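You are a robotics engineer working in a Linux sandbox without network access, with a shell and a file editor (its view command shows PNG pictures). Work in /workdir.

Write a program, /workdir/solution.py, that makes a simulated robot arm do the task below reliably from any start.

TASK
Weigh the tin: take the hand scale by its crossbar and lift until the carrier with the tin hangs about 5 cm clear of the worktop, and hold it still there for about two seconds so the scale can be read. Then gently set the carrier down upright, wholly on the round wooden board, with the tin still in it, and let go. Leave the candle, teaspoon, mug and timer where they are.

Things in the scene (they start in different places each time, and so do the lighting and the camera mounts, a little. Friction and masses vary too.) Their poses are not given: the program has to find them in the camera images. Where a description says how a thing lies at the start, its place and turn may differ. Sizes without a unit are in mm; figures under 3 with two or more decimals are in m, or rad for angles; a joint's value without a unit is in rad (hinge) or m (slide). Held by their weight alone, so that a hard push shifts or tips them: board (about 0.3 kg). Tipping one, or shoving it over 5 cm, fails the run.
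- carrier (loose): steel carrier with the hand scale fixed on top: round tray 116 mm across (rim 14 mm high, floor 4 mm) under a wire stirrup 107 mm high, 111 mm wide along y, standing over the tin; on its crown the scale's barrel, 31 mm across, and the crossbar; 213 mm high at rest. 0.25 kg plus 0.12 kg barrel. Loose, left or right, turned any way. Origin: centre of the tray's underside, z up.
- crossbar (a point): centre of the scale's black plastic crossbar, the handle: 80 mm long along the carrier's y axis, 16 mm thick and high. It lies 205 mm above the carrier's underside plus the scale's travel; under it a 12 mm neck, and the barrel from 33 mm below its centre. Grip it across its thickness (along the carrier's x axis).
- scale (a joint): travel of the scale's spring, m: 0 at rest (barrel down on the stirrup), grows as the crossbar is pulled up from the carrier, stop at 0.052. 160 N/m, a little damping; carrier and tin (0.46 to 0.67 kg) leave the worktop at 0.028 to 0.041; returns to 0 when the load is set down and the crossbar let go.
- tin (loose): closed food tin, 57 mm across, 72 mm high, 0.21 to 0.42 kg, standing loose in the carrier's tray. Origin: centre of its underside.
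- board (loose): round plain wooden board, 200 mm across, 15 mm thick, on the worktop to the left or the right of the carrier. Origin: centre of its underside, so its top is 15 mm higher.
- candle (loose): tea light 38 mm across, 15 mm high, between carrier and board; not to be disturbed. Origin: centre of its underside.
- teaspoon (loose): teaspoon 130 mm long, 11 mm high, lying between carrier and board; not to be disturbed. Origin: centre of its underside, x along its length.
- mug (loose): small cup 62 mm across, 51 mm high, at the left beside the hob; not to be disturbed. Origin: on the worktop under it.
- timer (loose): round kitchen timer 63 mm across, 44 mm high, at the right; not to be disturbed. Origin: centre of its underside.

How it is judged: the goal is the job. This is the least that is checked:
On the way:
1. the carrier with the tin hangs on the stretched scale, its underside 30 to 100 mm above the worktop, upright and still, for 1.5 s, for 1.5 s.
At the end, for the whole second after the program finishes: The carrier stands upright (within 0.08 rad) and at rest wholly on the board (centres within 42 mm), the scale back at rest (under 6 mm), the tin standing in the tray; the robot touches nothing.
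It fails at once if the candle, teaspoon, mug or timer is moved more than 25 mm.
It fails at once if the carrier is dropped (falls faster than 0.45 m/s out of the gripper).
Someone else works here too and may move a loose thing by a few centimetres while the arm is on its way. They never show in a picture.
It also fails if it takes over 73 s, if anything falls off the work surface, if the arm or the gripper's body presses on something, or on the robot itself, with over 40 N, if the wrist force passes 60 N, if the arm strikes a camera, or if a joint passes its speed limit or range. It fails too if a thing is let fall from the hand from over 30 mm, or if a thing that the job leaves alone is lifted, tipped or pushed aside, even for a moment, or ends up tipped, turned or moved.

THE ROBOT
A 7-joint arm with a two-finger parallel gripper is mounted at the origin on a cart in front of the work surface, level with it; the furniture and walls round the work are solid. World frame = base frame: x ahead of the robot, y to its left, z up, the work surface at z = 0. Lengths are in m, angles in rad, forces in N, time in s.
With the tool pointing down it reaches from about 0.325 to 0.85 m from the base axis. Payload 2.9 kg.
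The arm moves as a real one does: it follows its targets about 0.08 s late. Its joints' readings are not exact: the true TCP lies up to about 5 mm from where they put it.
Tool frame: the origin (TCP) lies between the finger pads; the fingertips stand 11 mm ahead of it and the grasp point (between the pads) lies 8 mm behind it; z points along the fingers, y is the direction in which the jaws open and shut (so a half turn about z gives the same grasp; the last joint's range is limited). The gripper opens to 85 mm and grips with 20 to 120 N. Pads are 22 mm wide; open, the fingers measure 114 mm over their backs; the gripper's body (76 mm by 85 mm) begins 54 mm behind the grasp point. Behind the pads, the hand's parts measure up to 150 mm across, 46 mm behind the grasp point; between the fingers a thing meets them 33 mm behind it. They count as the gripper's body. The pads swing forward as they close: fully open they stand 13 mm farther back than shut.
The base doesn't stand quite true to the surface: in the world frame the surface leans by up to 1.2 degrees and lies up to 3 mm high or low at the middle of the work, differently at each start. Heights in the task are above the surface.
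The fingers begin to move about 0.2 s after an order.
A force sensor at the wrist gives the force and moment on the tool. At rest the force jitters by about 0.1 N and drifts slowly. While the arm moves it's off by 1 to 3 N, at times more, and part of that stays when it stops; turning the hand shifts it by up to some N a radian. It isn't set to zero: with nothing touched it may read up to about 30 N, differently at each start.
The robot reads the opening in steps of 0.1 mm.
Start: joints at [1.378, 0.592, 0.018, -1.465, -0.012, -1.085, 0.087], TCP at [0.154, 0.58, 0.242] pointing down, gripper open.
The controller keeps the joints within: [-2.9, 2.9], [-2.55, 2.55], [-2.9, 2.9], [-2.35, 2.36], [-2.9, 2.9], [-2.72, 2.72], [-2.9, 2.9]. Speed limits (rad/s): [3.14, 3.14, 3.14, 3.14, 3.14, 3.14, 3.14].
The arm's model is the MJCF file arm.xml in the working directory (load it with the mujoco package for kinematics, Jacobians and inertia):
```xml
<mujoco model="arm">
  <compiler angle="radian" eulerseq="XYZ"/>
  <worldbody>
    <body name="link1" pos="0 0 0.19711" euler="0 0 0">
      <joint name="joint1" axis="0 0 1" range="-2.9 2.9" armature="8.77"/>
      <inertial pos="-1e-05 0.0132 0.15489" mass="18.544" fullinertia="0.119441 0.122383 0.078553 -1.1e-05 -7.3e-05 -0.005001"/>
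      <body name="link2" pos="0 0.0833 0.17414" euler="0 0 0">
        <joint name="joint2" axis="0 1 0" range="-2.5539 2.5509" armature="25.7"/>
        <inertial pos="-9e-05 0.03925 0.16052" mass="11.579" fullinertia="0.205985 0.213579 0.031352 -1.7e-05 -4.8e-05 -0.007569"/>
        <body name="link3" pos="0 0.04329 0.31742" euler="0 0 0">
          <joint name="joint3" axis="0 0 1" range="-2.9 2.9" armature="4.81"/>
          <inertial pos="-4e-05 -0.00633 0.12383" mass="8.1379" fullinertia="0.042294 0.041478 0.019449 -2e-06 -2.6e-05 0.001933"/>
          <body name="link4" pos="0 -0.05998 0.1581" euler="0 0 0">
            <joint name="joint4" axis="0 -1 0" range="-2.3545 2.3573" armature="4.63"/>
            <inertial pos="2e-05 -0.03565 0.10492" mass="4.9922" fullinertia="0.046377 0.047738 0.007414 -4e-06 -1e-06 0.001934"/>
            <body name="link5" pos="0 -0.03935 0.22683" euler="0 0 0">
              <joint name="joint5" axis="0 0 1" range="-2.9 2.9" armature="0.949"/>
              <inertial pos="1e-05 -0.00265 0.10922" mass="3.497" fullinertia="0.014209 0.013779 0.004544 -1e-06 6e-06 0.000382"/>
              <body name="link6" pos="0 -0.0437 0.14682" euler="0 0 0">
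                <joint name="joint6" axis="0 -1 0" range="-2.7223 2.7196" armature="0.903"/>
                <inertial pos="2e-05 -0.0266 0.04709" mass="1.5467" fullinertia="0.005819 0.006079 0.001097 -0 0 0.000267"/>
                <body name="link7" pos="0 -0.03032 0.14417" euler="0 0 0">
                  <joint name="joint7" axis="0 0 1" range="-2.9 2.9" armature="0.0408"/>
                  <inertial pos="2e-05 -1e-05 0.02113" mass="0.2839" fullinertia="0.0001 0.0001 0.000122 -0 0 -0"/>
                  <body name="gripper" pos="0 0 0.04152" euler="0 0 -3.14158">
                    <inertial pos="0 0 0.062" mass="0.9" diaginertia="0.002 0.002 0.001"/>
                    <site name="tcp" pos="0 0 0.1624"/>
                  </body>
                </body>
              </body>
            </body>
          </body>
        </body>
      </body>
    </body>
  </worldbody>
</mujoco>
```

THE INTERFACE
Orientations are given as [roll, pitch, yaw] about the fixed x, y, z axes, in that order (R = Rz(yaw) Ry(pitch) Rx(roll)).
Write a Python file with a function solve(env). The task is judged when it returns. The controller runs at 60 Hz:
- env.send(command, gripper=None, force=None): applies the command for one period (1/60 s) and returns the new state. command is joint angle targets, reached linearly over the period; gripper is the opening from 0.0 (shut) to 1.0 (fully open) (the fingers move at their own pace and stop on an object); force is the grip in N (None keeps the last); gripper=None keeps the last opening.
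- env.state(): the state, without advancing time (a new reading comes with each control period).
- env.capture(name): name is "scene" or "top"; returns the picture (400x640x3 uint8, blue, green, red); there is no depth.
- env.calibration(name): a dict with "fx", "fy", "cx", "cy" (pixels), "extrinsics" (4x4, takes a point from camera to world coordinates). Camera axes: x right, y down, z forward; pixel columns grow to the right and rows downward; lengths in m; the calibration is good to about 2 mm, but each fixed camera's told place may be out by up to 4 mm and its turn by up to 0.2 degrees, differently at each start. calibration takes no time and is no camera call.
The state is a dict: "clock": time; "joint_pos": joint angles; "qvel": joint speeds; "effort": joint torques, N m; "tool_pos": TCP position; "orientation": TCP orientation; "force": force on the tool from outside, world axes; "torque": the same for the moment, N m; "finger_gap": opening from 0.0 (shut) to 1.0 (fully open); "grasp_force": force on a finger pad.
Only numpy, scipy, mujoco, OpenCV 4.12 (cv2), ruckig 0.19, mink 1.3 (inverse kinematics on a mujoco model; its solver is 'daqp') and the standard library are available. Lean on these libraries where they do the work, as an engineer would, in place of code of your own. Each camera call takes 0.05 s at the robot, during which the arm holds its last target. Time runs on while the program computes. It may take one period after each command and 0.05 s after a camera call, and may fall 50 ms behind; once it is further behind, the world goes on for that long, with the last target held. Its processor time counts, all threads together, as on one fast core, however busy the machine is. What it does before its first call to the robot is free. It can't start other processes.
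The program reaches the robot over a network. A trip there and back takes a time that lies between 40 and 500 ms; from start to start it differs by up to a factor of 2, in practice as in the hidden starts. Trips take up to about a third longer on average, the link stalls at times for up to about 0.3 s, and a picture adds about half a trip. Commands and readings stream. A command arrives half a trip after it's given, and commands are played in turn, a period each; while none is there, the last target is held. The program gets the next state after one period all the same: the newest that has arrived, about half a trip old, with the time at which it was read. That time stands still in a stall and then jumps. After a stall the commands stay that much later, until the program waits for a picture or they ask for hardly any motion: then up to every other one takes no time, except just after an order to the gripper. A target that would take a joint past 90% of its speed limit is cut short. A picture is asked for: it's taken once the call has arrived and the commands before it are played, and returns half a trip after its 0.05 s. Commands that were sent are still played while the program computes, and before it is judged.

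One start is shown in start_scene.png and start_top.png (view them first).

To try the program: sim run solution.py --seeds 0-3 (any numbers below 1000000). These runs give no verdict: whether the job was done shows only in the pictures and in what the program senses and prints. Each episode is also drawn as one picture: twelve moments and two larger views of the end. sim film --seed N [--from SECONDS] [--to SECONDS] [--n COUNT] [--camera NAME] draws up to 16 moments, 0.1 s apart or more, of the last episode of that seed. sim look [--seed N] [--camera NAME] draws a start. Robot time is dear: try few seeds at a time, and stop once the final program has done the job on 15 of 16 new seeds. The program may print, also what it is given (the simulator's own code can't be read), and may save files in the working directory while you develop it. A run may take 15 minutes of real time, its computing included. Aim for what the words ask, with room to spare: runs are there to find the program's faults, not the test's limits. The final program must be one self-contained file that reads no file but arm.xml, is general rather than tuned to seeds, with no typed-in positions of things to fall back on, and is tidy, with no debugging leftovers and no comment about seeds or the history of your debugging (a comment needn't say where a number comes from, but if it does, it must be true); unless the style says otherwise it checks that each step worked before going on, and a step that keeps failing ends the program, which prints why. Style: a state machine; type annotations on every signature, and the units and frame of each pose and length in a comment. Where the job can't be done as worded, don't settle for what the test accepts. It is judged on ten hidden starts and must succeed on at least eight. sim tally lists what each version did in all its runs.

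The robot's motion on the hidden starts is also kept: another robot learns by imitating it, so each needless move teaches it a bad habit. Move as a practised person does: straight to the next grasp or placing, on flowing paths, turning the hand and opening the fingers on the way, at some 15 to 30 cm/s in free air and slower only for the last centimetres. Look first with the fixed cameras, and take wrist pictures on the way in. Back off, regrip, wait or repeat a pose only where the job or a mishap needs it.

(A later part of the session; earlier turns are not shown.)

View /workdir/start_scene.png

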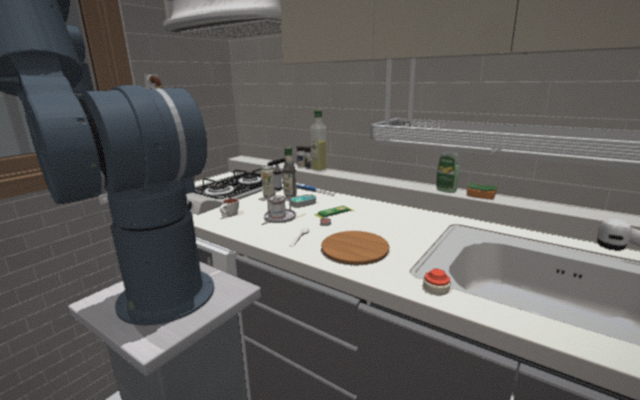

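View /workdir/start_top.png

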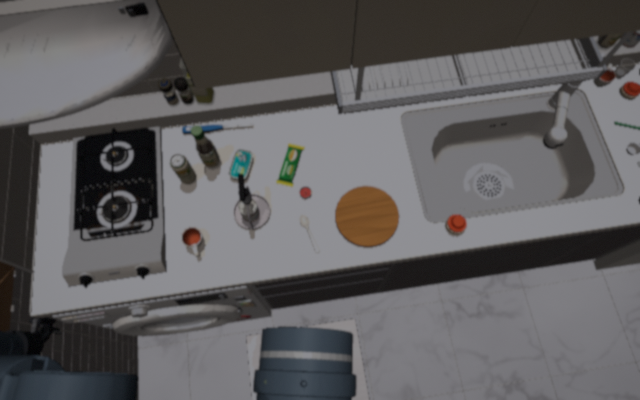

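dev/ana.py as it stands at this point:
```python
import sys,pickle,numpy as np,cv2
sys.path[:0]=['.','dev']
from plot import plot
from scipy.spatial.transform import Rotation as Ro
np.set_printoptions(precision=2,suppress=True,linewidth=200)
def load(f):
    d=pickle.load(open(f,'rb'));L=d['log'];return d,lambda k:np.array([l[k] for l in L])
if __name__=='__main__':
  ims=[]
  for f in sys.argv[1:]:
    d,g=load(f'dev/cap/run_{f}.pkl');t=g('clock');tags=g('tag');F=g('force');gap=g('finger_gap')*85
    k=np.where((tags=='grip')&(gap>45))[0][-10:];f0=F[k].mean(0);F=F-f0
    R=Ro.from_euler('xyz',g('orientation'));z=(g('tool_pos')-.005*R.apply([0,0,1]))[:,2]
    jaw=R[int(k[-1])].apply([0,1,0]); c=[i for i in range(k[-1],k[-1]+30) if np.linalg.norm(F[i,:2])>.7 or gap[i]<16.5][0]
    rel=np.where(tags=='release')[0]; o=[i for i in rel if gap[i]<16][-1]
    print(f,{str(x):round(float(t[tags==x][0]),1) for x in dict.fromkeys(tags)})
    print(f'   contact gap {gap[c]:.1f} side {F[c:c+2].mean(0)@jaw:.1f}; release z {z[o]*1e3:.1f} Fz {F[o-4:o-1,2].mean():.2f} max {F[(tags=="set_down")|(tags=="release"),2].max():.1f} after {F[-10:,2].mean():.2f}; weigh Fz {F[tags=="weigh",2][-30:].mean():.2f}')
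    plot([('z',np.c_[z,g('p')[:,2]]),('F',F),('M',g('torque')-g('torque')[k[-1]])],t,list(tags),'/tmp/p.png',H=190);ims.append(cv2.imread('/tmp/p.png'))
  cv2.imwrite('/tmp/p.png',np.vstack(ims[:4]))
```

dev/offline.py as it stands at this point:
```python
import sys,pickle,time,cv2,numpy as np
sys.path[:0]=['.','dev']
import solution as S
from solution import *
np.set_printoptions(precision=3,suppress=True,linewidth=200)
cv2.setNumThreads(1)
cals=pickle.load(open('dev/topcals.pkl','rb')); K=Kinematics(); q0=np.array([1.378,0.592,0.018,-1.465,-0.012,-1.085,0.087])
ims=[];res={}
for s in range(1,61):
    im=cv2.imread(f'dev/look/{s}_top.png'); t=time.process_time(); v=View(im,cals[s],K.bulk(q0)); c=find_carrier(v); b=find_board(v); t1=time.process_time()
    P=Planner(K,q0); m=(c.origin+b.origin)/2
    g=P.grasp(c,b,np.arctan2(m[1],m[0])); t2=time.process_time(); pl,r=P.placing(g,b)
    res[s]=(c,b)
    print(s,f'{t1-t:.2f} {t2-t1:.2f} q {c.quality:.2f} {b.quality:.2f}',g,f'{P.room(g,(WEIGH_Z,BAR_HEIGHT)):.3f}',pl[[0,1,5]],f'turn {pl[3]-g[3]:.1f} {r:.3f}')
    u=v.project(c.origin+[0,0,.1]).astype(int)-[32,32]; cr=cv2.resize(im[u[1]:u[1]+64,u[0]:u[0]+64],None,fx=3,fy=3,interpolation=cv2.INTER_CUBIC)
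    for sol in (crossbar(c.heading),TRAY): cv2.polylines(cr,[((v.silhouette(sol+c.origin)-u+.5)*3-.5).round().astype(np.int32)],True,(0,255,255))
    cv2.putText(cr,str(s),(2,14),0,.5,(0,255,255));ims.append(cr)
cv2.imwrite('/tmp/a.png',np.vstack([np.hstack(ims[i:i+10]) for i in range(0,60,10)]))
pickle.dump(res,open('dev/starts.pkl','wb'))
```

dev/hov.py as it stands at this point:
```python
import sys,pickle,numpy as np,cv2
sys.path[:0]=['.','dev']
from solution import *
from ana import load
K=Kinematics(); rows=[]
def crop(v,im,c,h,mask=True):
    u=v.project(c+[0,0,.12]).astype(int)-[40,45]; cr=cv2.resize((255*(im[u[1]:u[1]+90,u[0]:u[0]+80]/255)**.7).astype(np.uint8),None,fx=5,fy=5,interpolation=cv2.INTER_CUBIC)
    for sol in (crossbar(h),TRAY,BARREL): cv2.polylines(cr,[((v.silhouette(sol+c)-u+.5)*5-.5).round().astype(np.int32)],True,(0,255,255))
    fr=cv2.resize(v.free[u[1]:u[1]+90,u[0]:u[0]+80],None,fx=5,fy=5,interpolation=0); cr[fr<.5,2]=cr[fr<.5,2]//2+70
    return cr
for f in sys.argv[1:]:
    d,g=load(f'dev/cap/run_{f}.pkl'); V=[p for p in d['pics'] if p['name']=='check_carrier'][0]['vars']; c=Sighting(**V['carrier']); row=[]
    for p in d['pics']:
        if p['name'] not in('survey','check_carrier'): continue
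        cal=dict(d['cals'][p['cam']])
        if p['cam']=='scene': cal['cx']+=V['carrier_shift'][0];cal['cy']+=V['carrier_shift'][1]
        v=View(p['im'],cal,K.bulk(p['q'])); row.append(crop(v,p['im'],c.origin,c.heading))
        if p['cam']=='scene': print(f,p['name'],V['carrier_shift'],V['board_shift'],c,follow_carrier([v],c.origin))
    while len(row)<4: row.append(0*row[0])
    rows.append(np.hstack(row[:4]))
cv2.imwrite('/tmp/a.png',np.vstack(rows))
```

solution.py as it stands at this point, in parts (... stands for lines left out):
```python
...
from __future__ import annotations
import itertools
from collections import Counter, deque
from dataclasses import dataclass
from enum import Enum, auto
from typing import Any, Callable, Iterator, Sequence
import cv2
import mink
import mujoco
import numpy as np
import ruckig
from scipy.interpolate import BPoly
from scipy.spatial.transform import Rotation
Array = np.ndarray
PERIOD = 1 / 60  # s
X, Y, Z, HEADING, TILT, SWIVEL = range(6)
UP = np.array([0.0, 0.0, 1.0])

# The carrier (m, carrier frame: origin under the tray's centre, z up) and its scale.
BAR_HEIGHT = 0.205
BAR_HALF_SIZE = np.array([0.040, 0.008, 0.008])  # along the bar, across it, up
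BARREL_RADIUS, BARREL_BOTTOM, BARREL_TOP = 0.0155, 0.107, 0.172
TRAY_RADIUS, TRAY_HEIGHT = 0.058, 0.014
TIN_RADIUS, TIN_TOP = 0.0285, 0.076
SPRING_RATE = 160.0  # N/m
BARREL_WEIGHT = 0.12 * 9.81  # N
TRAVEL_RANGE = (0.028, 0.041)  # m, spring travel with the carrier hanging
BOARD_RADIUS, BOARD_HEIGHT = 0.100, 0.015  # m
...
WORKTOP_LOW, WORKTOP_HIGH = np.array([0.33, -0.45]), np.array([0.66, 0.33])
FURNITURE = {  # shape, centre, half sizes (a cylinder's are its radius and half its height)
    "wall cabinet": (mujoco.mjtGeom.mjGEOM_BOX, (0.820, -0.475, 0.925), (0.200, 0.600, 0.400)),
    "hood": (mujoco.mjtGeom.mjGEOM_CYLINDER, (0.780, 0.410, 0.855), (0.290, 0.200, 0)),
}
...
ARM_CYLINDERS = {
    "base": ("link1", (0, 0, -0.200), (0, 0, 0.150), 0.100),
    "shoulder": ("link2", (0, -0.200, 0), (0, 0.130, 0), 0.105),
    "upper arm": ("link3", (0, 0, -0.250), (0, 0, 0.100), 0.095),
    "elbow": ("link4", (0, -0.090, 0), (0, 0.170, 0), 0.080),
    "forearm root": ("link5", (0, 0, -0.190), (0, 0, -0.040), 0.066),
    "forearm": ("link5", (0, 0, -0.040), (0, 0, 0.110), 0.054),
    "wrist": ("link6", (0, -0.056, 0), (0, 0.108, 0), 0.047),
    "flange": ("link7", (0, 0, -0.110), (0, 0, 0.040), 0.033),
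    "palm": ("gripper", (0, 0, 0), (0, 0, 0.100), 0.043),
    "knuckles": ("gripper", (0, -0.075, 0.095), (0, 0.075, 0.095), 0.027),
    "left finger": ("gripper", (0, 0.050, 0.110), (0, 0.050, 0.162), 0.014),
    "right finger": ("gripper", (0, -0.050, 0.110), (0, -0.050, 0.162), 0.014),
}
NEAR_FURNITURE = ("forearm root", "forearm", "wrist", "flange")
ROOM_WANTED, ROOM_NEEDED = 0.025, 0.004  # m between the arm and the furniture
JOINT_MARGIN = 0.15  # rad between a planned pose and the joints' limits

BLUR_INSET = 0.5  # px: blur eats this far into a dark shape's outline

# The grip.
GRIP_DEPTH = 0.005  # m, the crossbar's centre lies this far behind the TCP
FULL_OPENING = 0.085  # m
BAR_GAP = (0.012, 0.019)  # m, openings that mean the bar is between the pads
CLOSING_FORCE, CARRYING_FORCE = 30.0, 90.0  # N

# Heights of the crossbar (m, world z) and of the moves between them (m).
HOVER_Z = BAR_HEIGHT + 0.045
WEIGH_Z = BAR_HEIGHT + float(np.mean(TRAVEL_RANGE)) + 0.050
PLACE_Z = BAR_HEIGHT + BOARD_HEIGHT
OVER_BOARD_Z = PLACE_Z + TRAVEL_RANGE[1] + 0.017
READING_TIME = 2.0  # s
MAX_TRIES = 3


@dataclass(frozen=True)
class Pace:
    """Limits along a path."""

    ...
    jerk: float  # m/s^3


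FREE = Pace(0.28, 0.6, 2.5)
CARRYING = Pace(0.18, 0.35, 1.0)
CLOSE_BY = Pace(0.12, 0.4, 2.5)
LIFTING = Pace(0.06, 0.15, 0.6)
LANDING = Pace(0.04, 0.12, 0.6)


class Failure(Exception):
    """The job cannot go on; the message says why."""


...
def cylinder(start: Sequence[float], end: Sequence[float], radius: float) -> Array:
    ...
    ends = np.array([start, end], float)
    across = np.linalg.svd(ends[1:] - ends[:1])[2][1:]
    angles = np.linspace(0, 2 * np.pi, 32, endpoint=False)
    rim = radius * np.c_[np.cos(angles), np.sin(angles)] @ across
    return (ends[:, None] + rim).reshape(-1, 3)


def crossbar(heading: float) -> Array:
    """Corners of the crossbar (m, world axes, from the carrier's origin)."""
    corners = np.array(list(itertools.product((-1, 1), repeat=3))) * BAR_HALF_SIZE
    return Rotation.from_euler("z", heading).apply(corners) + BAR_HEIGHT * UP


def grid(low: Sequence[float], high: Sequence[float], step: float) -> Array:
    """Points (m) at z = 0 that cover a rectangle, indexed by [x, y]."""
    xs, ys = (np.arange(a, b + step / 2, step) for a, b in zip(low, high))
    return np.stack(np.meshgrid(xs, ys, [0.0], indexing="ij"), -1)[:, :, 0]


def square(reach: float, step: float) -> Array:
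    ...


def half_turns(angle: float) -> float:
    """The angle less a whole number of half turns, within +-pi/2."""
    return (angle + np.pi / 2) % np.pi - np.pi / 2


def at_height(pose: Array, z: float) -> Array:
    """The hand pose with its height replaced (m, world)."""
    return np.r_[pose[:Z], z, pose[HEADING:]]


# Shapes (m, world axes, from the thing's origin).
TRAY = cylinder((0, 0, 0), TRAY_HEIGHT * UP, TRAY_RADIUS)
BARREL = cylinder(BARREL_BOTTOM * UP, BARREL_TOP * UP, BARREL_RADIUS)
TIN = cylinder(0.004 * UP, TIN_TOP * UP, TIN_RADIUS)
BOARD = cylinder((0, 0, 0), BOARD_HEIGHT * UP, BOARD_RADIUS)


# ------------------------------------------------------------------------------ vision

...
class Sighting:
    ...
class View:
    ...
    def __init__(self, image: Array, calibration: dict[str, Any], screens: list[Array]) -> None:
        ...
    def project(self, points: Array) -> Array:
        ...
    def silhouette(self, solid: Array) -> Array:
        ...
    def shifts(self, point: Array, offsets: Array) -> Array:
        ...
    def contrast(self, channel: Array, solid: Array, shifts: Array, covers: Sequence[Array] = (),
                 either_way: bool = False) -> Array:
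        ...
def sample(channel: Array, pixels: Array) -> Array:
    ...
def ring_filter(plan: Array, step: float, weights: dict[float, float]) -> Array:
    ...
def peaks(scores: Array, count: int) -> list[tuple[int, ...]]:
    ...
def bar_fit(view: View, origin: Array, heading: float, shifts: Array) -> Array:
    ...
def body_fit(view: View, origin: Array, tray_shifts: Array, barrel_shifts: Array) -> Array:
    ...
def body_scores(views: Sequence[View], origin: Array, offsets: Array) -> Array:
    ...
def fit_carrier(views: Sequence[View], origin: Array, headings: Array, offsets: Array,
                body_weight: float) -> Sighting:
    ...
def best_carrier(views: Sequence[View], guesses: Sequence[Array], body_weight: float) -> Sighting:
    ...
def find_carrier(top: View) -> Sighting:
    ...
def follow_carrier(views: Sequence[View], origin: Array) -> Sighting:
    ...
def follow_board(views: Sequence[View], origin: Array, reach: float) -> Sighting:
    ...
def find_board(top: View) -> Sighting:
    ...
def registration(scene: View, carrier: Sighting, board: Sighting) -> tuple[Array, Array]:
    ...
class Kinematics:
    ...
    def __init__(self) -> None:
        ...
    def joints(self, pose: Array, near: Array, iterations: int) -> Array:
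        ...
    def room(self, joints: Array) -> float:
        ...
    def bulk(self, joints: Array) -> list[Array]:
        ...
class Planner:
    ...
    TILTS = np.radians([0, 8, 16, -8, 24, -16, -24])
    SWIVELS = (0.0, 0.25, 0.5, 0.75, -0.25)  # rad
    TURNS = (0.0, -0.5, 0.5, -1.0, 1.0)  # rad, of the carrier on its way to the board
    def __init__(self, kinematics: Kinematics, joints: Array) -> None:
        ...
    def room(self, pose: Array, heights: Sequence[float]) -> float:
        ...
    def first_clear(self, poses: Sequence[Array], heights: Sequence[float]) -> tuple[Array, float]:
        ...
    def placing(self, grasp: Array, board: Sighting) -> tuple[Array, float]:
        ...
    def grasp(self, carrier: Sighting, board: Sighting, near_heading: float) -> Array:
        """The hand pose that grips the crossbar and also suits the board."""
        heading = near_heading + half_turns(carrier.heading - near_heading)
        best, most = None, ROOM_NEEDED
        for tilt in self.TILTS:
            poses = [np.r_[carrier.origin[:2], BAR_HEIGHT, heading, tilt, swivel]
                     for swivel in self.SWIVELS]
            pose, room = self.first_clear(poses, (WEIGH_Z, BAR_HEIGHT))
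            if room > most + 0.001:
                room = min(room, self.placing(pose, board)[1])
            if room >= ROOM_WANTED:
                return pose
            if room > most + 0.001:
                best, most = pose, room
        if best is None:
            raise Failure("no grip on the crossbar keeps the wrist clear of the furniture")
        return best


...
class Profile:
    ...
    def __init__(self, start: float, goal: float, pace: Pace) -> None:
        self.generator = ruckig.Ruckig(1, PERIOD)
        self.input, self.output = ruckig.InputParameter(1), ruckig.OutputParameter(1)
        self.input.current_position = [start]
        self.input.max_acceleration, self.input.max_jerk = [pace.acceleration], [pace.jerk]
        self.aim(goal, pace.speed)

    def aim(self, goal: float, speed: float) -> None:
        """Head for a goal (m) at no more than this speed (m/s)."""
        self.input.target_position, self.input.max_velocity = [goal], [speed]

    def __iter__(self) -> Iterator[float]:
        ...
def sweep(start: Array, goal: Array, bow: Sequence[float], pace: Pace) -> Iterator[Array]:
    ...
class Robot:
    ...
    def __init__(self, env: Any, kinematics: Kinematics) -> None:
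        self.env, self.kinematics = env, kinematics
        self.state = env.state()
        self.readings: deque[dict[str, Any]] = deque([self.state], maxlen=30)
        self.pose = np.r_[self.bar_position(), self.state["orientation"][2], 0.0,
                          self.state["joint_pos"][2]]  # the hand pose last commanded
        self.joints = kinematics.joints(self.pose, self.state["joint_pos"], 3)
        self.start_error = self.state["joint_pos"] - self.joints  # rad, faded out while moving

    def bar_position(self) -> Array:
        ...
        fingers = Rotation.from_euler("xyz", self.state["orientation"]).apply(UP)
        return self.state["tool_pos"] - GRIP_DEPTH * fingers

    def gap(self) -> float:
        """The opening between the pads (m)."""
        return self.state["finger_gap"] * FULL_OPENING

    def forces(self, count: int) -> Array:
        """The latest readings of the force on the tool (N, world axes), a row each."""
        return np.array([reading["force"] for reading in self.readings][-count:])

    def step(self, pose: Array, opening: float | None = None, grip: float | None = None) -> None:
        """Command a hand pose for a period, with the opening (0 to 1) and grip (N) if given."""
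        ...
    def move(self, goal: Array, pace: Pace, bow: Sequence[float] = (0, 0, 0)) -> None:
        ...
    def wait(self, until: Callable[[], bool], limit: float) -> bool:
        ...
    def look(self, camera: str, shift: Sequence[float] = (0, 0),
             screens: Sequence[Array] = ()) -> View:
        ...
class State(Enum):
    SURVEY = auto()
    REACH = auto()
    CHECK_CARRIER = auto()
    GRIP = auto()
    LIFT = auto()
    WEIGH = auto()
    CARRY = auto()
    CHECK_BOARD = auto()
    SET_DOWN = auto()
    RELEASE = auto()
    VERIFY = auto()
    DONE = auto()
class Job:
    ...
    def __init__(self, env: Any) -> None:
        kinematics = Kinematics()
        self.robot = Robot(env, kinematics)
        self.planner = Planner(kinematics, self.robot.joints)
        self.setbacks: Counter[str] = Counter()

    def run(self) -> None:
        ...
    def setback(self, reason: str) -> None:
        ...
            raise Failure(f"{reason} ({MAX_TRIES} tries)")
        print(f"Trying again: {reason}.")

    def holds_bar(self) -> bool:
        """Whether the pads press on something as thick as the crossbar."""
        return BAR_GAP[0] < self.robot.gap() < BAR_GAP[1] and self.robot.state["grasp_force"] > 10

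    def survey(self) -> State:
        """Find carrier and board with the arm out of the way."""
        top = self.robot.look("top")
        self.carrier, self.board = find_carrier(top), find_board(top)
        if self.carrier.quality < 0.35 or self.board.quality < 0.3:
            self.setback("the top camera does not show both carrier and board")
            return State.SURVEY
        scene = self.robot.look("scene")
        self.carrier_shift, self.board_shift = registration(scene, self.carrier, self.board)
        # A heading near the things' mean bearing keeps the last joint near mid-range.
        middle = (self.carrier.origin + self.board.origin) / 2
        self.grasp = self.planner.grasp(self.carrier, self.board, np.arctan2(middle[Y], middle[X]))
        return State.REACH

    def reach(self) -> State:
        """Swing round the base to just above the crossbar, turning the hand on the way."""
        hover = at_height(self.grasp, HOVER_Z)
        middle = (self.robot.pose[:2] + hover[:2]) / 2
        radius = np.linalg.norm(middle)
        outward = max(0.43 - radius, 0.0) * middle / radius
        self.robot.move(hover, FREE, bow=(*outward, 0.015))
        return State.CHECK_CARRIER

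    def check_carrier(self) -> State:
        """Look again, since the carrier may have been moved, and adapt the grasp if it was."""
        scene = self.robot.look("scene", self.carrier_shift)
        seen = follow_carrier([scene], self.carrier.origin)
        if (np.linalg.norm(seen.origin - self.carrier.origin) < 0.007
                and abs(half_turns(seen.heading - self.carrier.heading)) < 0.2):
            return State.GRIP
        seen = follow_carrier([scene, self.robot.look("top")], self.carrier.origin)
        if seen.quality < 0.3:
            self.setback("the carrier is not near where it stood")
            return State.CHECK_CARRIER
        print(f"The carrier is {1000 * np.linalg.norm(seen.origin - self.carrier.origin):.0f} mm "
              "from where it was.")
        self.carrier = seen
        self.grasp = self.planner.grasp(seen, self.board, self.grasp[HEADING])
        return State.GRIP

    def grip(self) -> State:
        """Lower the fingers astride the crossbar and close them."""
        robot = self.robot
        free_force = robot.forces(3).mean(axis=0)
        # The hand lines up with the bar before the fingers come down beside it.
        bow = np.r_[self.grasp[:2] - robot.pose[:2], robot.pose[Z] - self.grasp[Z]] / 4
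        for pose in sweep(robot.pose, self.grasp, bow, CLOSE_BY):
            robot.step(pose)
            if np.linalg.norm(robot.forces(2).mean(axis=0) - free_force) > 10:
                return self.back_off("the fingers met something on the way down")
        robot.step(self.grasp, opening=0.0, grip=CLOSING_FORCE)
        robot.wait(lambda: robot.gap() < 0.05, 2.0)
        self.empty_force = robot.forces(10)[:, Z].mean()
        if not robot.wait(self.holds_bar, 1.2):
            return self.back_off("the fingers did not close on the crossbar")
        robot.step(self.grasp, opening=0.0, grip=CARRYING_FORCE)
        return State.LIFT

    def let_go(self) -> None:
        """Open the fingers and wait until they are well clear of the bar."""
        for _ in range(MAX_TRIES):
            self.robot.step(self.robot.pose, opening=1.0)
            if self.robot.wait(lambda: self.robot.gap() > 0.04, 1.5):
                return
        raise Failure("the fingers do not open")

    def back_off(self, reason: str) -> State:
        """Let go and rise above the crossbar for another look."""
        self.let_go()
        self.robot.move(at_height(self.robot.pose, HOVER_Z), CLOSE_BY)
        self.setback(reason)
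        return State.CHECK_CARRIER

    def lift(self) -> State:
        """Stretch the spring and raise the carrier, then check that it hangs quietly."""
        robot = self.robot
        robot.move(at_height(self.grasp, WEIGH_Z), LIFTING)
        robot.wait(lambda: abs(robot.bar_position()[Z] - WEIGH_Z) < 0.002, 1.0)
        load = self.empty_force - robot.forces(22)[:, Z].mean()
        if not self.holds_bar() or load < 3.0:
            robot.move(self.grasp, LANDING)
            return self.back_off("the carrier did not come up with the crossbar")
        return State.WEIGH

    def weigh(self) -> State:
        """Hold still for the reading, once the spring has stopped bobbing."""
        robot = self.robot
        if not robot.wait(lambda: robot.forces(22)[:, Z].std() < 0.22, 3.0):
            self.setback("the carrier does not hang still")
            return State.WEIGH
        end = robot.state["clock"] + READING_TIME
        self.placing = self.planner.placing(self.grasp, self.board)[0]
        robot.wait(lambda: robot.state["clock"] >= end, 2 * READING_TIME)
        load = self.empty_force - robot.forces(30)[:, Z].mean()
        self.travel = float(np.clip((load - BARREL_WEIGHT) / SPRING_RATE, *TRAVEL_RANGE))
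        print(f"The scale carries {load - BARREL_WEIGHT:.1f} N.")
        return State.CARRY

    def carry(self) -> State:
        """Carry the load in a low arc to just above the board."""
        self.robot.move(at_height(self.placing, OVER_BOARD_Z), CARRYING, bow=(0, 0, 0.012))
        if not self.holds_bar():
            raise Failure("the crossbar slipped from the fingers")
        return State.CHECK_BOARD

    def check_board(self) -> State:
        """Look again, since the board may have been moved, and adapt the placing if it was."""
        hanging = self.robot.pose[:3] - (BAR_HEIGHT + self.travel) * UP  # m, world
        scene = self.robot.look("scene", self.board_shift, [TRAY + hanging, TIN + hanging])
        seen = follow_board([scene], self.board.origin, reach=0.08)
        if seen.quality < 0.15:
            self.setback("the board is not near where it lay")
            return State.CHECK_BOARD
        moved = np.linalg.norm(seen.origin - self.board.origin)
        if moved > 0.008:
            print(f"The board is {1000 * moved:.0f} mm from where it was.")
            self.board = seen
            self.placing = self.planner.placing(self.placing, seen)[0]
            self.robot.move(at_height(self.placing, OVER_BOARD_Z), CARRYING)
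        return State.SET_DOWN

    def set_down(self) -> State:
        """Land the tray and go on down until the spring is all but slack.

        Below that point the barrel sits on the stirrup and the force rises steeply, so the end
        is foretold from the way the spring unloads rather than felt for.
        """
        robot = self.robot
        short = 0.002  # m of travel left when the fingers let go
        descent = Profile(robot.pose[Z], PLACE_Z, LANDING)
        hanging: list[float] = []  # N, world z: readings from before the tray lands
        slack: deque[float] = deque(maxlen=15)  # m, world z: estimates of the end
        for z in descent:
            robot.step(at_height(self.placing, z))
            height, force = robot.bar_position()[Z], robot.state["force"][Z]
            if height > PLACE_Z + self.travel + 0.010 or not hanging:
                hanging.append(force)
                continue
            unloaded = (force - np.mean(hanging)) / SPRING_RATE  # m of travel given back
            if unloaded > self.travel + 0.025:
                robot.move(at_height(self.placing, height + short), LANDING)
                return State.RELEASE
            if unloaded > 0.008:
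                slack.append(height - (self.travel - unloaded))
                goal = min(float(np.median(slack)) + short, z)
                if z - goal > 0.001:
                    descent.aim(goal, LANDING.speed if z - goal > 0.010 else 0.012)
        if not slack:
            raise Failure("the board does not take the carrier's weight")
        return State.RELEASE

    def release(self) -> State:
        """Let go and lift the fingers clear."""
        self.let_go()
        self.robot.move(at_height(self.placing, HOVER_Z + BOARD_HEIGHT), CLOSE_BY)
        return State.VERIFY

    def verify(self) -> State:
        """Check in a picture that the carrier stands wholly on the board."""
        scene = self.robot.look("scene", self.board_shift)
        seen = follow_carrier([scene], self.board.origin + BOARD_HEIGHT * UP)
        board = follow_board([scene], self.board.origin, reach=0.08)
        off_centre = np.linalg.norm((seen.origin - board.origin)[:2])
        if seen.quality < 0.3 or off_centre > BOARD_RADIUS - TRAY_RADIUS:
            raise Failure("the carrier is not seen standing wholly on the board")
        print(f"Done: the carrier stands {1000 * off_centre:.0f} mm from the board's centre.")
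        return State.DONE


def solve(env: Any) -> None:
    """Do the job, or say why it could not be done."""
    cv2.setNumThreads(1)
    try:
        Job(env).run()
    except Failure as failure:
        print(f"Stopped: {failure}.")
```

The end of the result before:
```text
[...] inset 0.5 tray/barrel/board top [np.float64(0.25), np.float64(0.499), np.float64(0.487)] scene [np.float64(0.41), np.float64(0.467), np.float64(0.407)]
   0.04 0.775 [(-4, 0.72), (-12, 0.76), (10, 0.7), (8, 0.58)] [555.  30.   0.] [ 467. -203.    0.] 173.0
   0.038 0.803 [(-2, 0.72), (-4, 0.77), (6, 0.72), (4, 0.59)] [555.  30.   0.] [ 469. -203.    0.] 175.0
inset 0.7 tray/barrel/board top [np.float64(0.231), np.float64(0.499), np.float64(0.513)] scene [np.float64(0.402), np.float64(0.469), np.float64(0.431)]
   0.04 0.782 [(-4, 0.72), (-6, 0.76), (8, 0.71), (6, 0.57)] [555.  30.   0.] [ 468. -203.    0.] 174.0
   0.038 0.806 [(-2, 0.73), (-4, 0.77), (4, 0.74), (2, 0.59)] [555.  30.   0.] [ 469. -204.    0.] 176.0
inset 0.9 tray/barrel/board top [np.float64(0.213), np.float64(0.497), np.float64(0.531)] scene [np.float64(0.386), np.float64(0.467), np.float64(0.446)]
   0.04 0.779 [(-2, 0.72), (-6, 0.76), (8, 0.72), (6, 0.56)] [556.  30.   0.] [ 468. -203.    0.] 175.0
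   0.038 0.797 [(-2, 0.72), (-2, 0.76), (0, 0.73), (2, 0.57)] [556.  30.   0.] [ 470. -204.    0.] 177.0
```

```bash
cd /workdir; python - <<'E'
import sys; sys.path[:0]=['.','dev']
from ana import *
ims=[]
for f in (40433,67860,57033):
    d,g=load(f'dev/cap/run_{f}.pkl');t=g('clock');tags=g('tag');k=np.where(tags=='weigh')[0];k=np.arange(k[0]-20,k[-1]+10)
    E=g('effort')[k]
    plot([('qerr mrad',np.clip((g('joint_pos')-g('cmd'))[k]*1e3,-3,3)),('effort',E-E[40]),('M',g('torque')[k]-g('torque')[k[40]])],t[k],list(tags[k]),'/tmp/p.png',W=1200,H=170);ims.append(cv2.imread('/tmp/p.png'))
cv2.imwrite('/tmp/p.png',np.vstack(ims))
E
```

View /tmp/p.png

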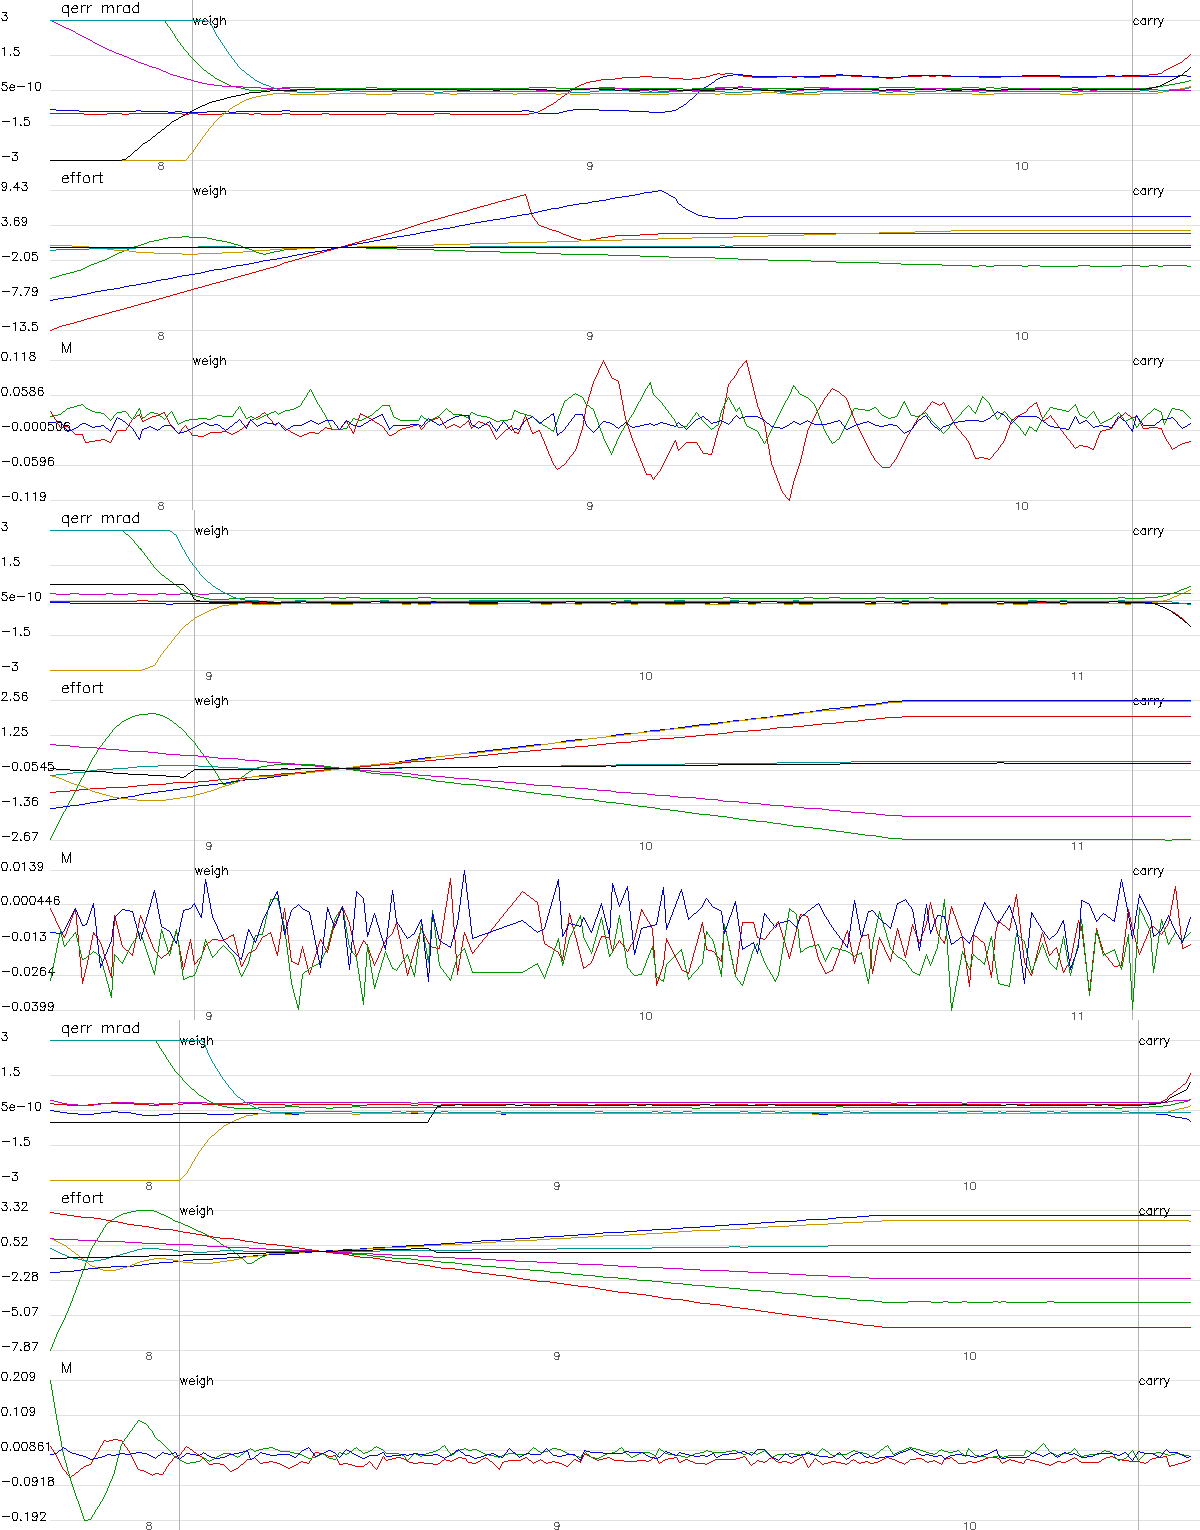

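```bash
cd /workdir; python - <<'E'
s=open('solution.py').read()
def rep(a,b):
    global s
    assert s.count(a)==1,(s.count(a),a); s=s.replace(a,b)
def between(a,b,new):
    global s
    i=s.index(a); j=s.index(b,i); s=s[:i]+new+s[j:]
rep('BAR_HALF_SIZE = np.array([0.040, 0.008, 0.008])  # along the bar, across it, up','BAR_RADIUS, BAR_HALF_LENGTH = 0.008, 0.038  # as it looks: round, with rounded-off ends')
between('def crossbar(','def grid(','''def crossbar(heading: float) -> Array:
    """The crossbar's shape (m, world axes, from the carrier's origin)."""
    half = BAR_HALF_LENGTH * np.array([np.cos(heading), np.sin(heading), 0.0])
    return cylinder(-half, half, BAR_RADIUS) + BAR_HEIGHT * UP


''')
rep('BLUR_INSET = 0.5  # px: blur eats this far into a dark shape\'s outline\n','''# Vision.
BLUR_INSET = 0.6  # px: blur eats this far into a dark shape's outline
CARRIER_SEEN, BOARD_SEEN = 0.5, 0.2  # least contrast along an outline that counts as a sighting
''')
rep('''HOVER_Z = BAR_HEIGHT + 0.045
''','')
rep('# Heights of the crossbar (m, world z) and of the moves between them (m).','# Heights of the gripped crossbar (m, world z).')
rep('READING_TIME = 2.0  # s\n','''
HOVER = 0.040  # m above a grip, where the fingertips clear the crossbar
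OFF_CENTRE_LIMIT = BOARD_RADIUS - TRAY_RADIUS - 0.010  # m between tray's and board's centres
READING_TIME = 2.0  # s
''')
rep('CLOSING_FORCE, CARRYING_FORCE = 30.0, 90.0  # N','LIGHT_GRIP, FIRM_GRIP = 20.0, 90.0  # N')
rep('LANDING = Pace(0.04, 0.12, 0.6)','LANDING = Pace(0.04, 0.08, 0.4)')
rep('''        self.input.max_acceleration, self.input.max_jerk = [pace.acceleration], [pace.jerk]
        self.aim(goal, pace.speed)

    def aim(self, goal: float, speed: float) -> None:
        """Head for a goal (m) at no more than this speed (m/s)."""
        self.input.target_position, self.input.max_velocity = [goal], [speed]
''','''        self.input.max_velocity = [pace.speed]
        self.input.max_acceleration = [pace.acceleration]
        self.input.max_jerk = [pace.jerk]
        self.aim(goal)

    def aim(self, goal: float) -> None:
        """Head for this goal (m)."""
        self.input.target_position = [goal]
''')
rep('''        self.state = env.state()
        self.readings: deque[dict[str, Any]] = deque([self.state], maxlen=30)
        self.pose = np.r_[self.bar_position(), self.state["orientation"][2], 0.0,
                          self.state["joint_pos"][2]]  # the hand pose last commanded
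        self.joints = kinematics.joints(self.pose, self.state["joint_pos"], 3)
        self.start_error = self.state["joint_pos"] - self.joints  # rad, faded out while moving
''','''        self.readings: deque[dict[str, Any]] = deque(maxlen=30)
        self.take_over()

    def take_over(self) -> None:
        """Start commanding from where the arm stands."""
        self.state = self.env.state()
        self.readings.append(self.state)
        self.pose = np.r_[self.bar_position(), self.state["orientation"][2], 0.0,
                          self.state["joint_pos"][2]]  # the hand pose last commanded
        self.joints = self.kinematics.joints(self.pose, self.state["joint_pos"], 3)
        self.stay_put()

    def stay_put(self) -> None:
        """Aim the joints where they have stopped, so that they don't jerk the last bit later."""
        self.trim = self.state["joint_pos"] - self.joints  # rad, fades once the hand moves on
''')
between('    def forces(','    def move(','''    def recent(self, name: str, count: int) -> Array:
        """The latest readings of "force" (N) or "torque" (N m), in world axes, a row each."""
        return np.array([reading[name] for reading in self.readings][-count:])

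    def lift_force(self, count: int) -> float:
        """Mean of the latest readings of the force on the tool along world z (N)."""
        return float(self.recent("force", count)[:, Z].mean())

    def step(self, pose: Array) -> None:
        """Command a hand pose for one period."""
        if not np.array_equal(pose, self.pose):
            self.pose = pose
            self.joints = self.kinematics.joints(pose, self.joints, 2)
            self.trim = 0.92 * self.trim
        self.state = self.env.send(self.joints + self.trim, *self.order)
        self.order = (None, None)
        if self.state["clock"] > self.readings[-1]["clock"]:
            self.readings.append(self.state)

    def fingers(self, opening: float, force: float) -> None:
        """Send an opening (0 to 1) and a grip force (N) with the next command, if they are new."""
        if (opening, force) != self.last_order:
            self.order = self.last_order = (opening, force)

''')
rep('''        self.take_over()

    def take_over''','''        self.order = self.last_order = (None, None)  # for the fingers: unsent, and latest
        self.take_over()

    def take_over''')
rep('np.r_[carrier.origin[:2], BAR_HEIGHT, heading, tilt, swivel]','np.r_[carrier.origin + BAR_HEIGHT * UP, heading, tilt, swivel]')
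rep('''def at_height(pose: Array, z: float) -> Array:
    """The hand pose with its height replaced (m, world)."""
    return np.r_[pose[:Z], z, pose[HEADING:]]
''','''def at_height(pose: Array, z: float) -> Array:
    """The hand pose with its height replaced (m, world)."""
    return np.r_[pose[:Z], z, pose[HEADING:]]


def above(pose: Array) -> Array:
    """The hand pose that hovers over a grip."""
    return at_height(pose, pose[Z] + HOVER)
''')
rep('''        self.setbacks: Counter[str] = Counter()
''','''        self.setbacks: Counter[str] = Counter()
        self.weighed = False
''')
between('    def survey(','def solve(','''    def survey(self) -> State:
        """Find carrier and board with the arm out of the way."""
        top = self.robot.look("top")
        self.carrier, self.board = find_carrier(top), find_board(top)
        if self.carrier.quality < CARRIER_SEEN or self.board.quality < BOARD_SEEN:
            self.setback("the top camera does not show both carrier and board")
            return State.SURVEY
        scene = self.robot.look("scene")
        self.carrier_shift, self.board_shift = registration(scene, self.carrier, self.board)
        # A heading near the things' mean bearing keeps the last joint near mid-range.
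        middle = (self.carrier.origin + self.board.origin) / 2
        self.grasp = self.planner.grasp(self.carrier, self.board, np.arctan2(middle[Y], middle[X]))
        return State.REACH

    def reach(self) -> State:
        """Swing round the base to just above the crossbar, turning the hand on the way."""
        self.robot.take_over()
        middle = (self.robot.pose[:2] + self.grasp[:2]) / 2
        radius = np.linalg.norm(middle)
        outward = max(0.43 - radius, 0.0) * middle / radius  # m, keeps the path off the base
        self.robot.fingers(1.0, LIGHT_GRIP)
        self.robot.move(above(self.grasp), FREE, bow=(*outward, 0.018))
        return State.CHECK_CARRIER

    def check_carrier(self) -> State:
        """Look again, since the carrier may have been moved, and adapt the grasp if it was."""
        last = self.carrier
        scene = self.robot.look("scene", self.carrier_shift)
        seen = follow_carrier([scene], last.origin)
        if (seen.quality > CARRIER_SEEN and np.linalg.norm(seen.origin - last.origin) < 0.007
                and abs(half_turns(seen.heading - last.heading)) < 0.3):
            return State.GRIP
        seen = follow_carrier([scene, self.robot.look("top")], last.origin)
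        if seen.quality < CARRIER_SEEN / 2:  # the arm may hide it from one of the two cameras
            self.setback("the carrier is not near where it stood")
            return State.CHECK_CARRIER
        print(f"The carrier is {1000 * np.linalg.norm(seen.origin - last.origin):.0f} mm from "
              f"where it was, turned by {half_turns(seen.heading - last.heading):.2f} rad.")
        self.carrier = seen
        self.grasp = self.planner.grasp(seen, self.board, self.grasp[HEADING])
        return State.GRIP

    def grip(self) -> State:
        """Lower the fingers astride the crossbar and close them."""
        robot = self.robot
        free_force = robot.env.state()["force"]  # N, world axes
        # The hand lines up with the bar before the fingers come down beside it.
        bow = np.r_[self.grasp[:2] - robot.pose[:2], robot.pose[Z] - self.grasp[Z]] / 4
        for pose in sweep(robot.pose, self.grasp, bow, CLOSE_BY):
            if pose[Z] < self.grasp[Z] + 0.005:
                robot.fingers(0.0, LIGHT_GRIP)
            robot.step(pose)
            if np.linalg.norm(robot.recent("force", 2).mean(axis=0) - free_force) > 10:
                return self.back_off("the fingers met something on the way down")
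        robot.wait(lambda: robot.gap() < 0.04, 2.0)
        self.empty_force = robot.lift_force(10)
        if not robot.wait(self.holds_bar, 1.2):
            return self.back_off("the fingers did not close on the crossbar")
        return State.LIFT

    def let_go(self) -> None:
        """Open the fingers and wait until they are clear of the bar."""
        self.robot.fingers(1.0, LIGHT_GRIP)
        if not self.robot.wait(lambda: self.robot.gap() > 0.025, 4.0):
            raise Failure("the fingers do not open")

    def back_off(self, reason: str) -> State:
        """Let go and rise above the crossbar for another look."""
        self.let_go()
        self.robot.move(at_height(self.robot.pose, self.grasp[Z] + HOVER), CLOSE_BY)
        self.setback(reason)
        return State.CHECK_CARRIER

    def lift(self) -> State:
        """Stretch the spring and raise the carrier, then check that it hangs from the hand."""
        robot = self.robot
        for pose in sweep(robot.pose, at_height(self.grasp, WEIGH_Z), (0, 0, 0), LIFTING):
            # Tightening pushes the pads forward, so it waits until the spring has some give.
            if pose[Z] > self.grasp[Z] + 0.004:
                robot.fingers(0.0, FIRM_GRIP)
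            robot.step(pose)
        robot.wait(lambda: np.abs(robot.state["joint_pos"] - robot.joints).max() < 0.002, 1.0)
        load = self.empty_force - robot.lift_force(22)  # N
        if not self.holds_bar() or load < 3.0:
            robot.move(at_height(self.grasp, self.grasp[Z] + 0.004), LANDING)
            return self.back_off("the carrier did not come up with the crossbar")
        self.travel = float(np.clip((load - BARREL_WEIGHT) / SPRING_RATE, *TRAVEL_RANGE))
        return State.CARRY if self.weighed else State.WEIGH

    def stirs(self) -> bool:
        """Whether the load has bobbed or swayed within about one swing of the spring."""
        return (self.robot.recent("force", 22)[:, Z].std() > 0.25
                or self.robot.recent("torque", 22).std(axis=0).max() > 0.05)

    def weigh(self) -> State:
        """Hold the carrier still for the reading, and begin again if it stirs."""
        robot = self.robot
        robot.wait(lambda: np.abs(robot.state["qvel"]).max() < 0.012, 0.3)
        robot.stay_put()
        robot.wait(lambda: not self.stirs(), 3.0)
        end = robot.state["clock"] + READING_TIME
        robot.wait(lambda: robot.state["clock"] >= end or self.stirs(), 2 * READING_TIME)
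        if robot.state["clock"] < end:
            self.setback("the carrier does not hang still")
            return State.WEIGH
        self.weighed = True
        print(f"The scale held {self.travel * SPRING_RATE:.1f} N still for {READING_TIME:.0f} s.")
        return State.CARRY

    def carry(self) -> State:
        """Carry the load in a low arc to just above the board."""
        self.placing = self.planner.placing(self.grasp, self.board)[0]
        self.robot.move(at_height(self.placing, OVER_BOARD_Z), CARRYING, bow=(0, 0, 0.012))
        if not self.holds_bar():
            raise Failure("the crossbar slipped from the fingers")
        return State.CHECK_BOARD

    def check_board(self) -> State:
        """Look again, since the board may have been moved, and adapt the placing if it was."""
        hanging = self.robot.pose[:3] - (BAR_HEIGHT + self.travel) * UP  # m, world
        scene = self.robot.look("scene", self.board_shift, [TRAY + hanging, TIN + hanging])
        seen = follow_board([scene], self.board.origin, reach=0.08)
        if seen.quality < BOARD_SEEN:
            self.setback("the board is not near where it lay")
            return State.CHECK_BOARD
        moved = np.linalg.norm(seen.origin - self.board.origin)
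        if moved > 0.010:
            print(f"The board is {1000 * moved:.0f} mm from where it was.")
            self.board = seen
            self.placing = self.planner.placing(self.placing, seen)[0]
            self.robot.move(at_height(self.placing, OVER_BOARD_Z), CARRYING)
        return State.SET_DOWN

    def set_down(self) -> State:
        """Land the tray and go on down until the spring is all but slack.

        Below that point the barrel sits on the stirrup and the force rises steeply, so the end
        is foretold from the way the spring unloads rather than felt for.
        """
        robot = self.robot
        short = 0.003  # m of travel left when the fingers let go
        descent = Profile(robot.pose[Z], PLACE_Z - 0.005, LANDING)
        hanging: list[float] = []  # N, world z: readings from before the tray lands
        slack: deque[float] = deque(maxlen=15)  # m, world z: estimates of where the travel is 0
        for z in descent:
            robot.step(at_height(self.placing, z))
            height, force = robot.bar_position()[Z], robot.lift_force(1)
            if height > PLACE_Z + self.travel + 0.010 or not hanging:
                hanging.append(force)
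                continue
            unloaded = (force - np.mean(hanging)) / SPRING_RATE  # m of travel given back
            if slack and unloaded > self.travel + 0.04:  # the barrel is down already
                robot.move(at_height(self.placing, height + short), CLOSE_BY)
                break
            if unloaded > 0.008 or len(slack) > 5:
                slack.append(height - (self.travel - unloaded))
            if len(slack) > 5:
                robot.fingers(0.0, LIGHT_GRIP)
                goal = float(np.median(slack)) + short
                if z - goal > 0.003:
                    descent.aim(goal)
        if len(slack) <= 5:
            raise Failure("the board does not take the carrier's weight")
        return State.RELEASE

    def release(self) -> State:
        """Let go and lift the fingers clear."""
        self.let_go()
        self.robot.move(above(self.robot.pose), CLOSE_BY)
        return State.VERIFY

    def verify(self) -> State:
        """Check in a picture that the carrier stands wholly on the board; if not, shift it."""
        scene = self.robot.look("scene", self.board_shift)
        seen = follow_carrier([scene], self.placing[:3] - BAR_HEIGHT * UP)
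        board = follow_board([scene], self.board.origin, reach=0.08)
        if seen.quality < CARRIER_SEEN or board.quality < BOARD_SEEN:
            self.setback("the carrier is not seen standing on the board")
            return State.VERIFY
        off_centre = np.linalg.norm((seen.origin - board.origin)[:2])
        if off_centre < OFF_CENTRE_LIMIT:
            print(f"Done: the carrier stands {1000 * off_centre:.0f} mm from the board's centre.")
            return State.DONE
        self.setback("the carrier stands too near the board's edge")
        self.carrier = Sighting(seen.origin, self.placing[HEADING], seen.quality)
        self.board, self.carrier_shift = board, self.board_shift
        self.grasp = self.planner.grasp(self.carrier, board, self.placing[HEADING])
        return State.GRIP


''')
open('solution.py','w').write(s)
E
python dev/offline.py | awk '{print $5,$6}' | sort -n | sed -n '1,3p;$p'; python dev/hov.py 40433 67860 57033 | sed 's/Sighting//g'; python dev/paths.py 1
```

```bash
cd /workdir; cat solution.py dev/wrap.py > dev/logged.py; sim run dev/logged.py --seeds 5-8
```

```text
0.60 0.47
0.61 0.44
0.61 0.46
0.97 0.51
40433 survey [2.25 0.  ] [ 2.   -1.25] (origin=array([0.55, 0.03, 0.  ]), heading=1.3177235852557188, quality=0.6580813130088036) (origin=array([0.55, 0.03, 0.  ]), heading=1.3439035240356336, quality=1.3582492758791749)
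40433 check_carrier [2.25 0.  ] [ 2.   -1.25] (origin=array([0.55, 0.03, 0.  ]), heading=1.3177235852557188, quality=0.6580813130088036) (origin=array([0.55, 0.03, 0.  ]), heading=1.3700834628155487, quality=1.3613147179561345)
67860 survey [-0.75  1.  ] [-2.25 -0.75] (origin=array([ 0.44, -0.24,  0.  ]), heading=1.7976891295541595, quality=0.678426015924972) (origin=array([ 0.44, -0.24,  0.  ]), heading=1.6231562043547265, quality=1.406764017376167)
67860 check_carrier [-0.75  1.  ] [-2.25 -0.75] (origin=array([ 0.44, -0.24,  0.  ]), heading=1.7976891295541595, quality=0.678426015924972) (origin=array([ 0.44, -0.24,  0.  ]), heading=1.6231562043547265, quality=1.4028961462478717)
57033 survey [-0.5  0. ] [-2.5  0. ] (origin=array([0.47, 0.13, 0.  ]), heading=2.766346864411012, quality=0.6440724217712509) (origin=array([0.47, 0.13, 0.  ]), heading=2.766346864411012, quality=1.3948024290358025)
57033 check_carrier [-0.5  0. ] [-2.5  0. ] (origin=array([0.47, 0.13, 0.  ]), heading=2.766346864411012, quality=0.6440724217712509) (origin=array([0.47, 0.13, 0.  ]), heading=2.871066619530672, quality=1.306198307305614)
33 [ 0.529  0.173  0.205 -1.37  -0.14   0.75 ] [ 0.506 -0.216 -1.37   0.75 ] [0.028 0.015 0.015] v 0.90 lim 0.44 j4 T 3.0 3.0
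58 [ 0.52   0.193  0.205 -1.518 -0.419  0.5  ] [ 0.482 -0.27  -1.518  0.75 ] [0.008 0.026 0.026] v 0.86 lim 0.51 j4 T 3.0 3.5
0 60
```

```text
seed 5: ran (17.94 s, 0.12 s of it while the program computed)
  peaks (forces smoothed over 0.04 s; joint_speed as a share of its limit): {'wrist_N': 6.15, 'joint_speed': 0.19}
  printed:
    The scale held 4.7 N still for 2 s.
    Done: the carrier stands 13 mm from the board's centre.
    dev/cap/run_66883.pkl [0.44  0.194 0.205 0.148 0.    0.   ]
seed 6: ran (20.21 s, 0.13 s of it while the program computed)
  peaks (forces smoothed over 0.04 s; joint_speed as a share of its limit): {'wrist_N': 18.16, 'joint_speed': 0.21}
  printed:
    The scale held 5.3 N still for 2 s.
    Done: the carrier stands 4 mm from the board's centre.
    dev/cap/run_66985.pkl [ 0.471 -0.305  0.205  0.55   0.     0.   ]
seed 7: ran (18.58 s, 0.12 s of it while the program computed)
  peaks (forces smoothed over 0.04 s; joint_speed as a share of its limit): {'wrist_N': 8.18, 'joint_speed': 0.23}
  printed:
    Trying again: the carrier does not hang still.
    The scale held 5.4 N still for 2 s.
    Done: the carrier stands 4 mm from the board's centre.
    dev/cap/run_54113.pkl [ 0.437  0.1    0.205 -1.047  0.     0.   ]
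seed 8: ran (37.49 s, 0.26 s of it while the program computed)
  peaks (forces smoothed over 0.04 s; joint_speed as a share of its limit): {'wrist_N': 19.51, 'joint_speed': 0.26}
  printed:
    The scale held 5.1 N still for 2 s.
    Trying again: the carrier stands too near the board's edge.
    Trying again: the fingers did not close on the crossbar.
    The carrier is 105 mm from where it was, turned by -0.04 rad.
    Trying again: the carrier is not seen standing on the board.
    Trying again: the carrier is not seen standing on the board.
    Stopped: the carrier is not seen standing on the board (3 tries).
    dev/cap/run_33177.pkl [0.493 0.233 0.22  1.126 0.14  0.   ]
seed 5 drawn, picture: /workdir/pics/film_12_5.png
seed 6 drawn, picture: /workdir/pics/film_12_6.png
seed 7 drawn, picture: /workdir/pics/film_12_7.png
seed 8 drawn, picture: /workdir/pics/film_12_8.png
4 run
```

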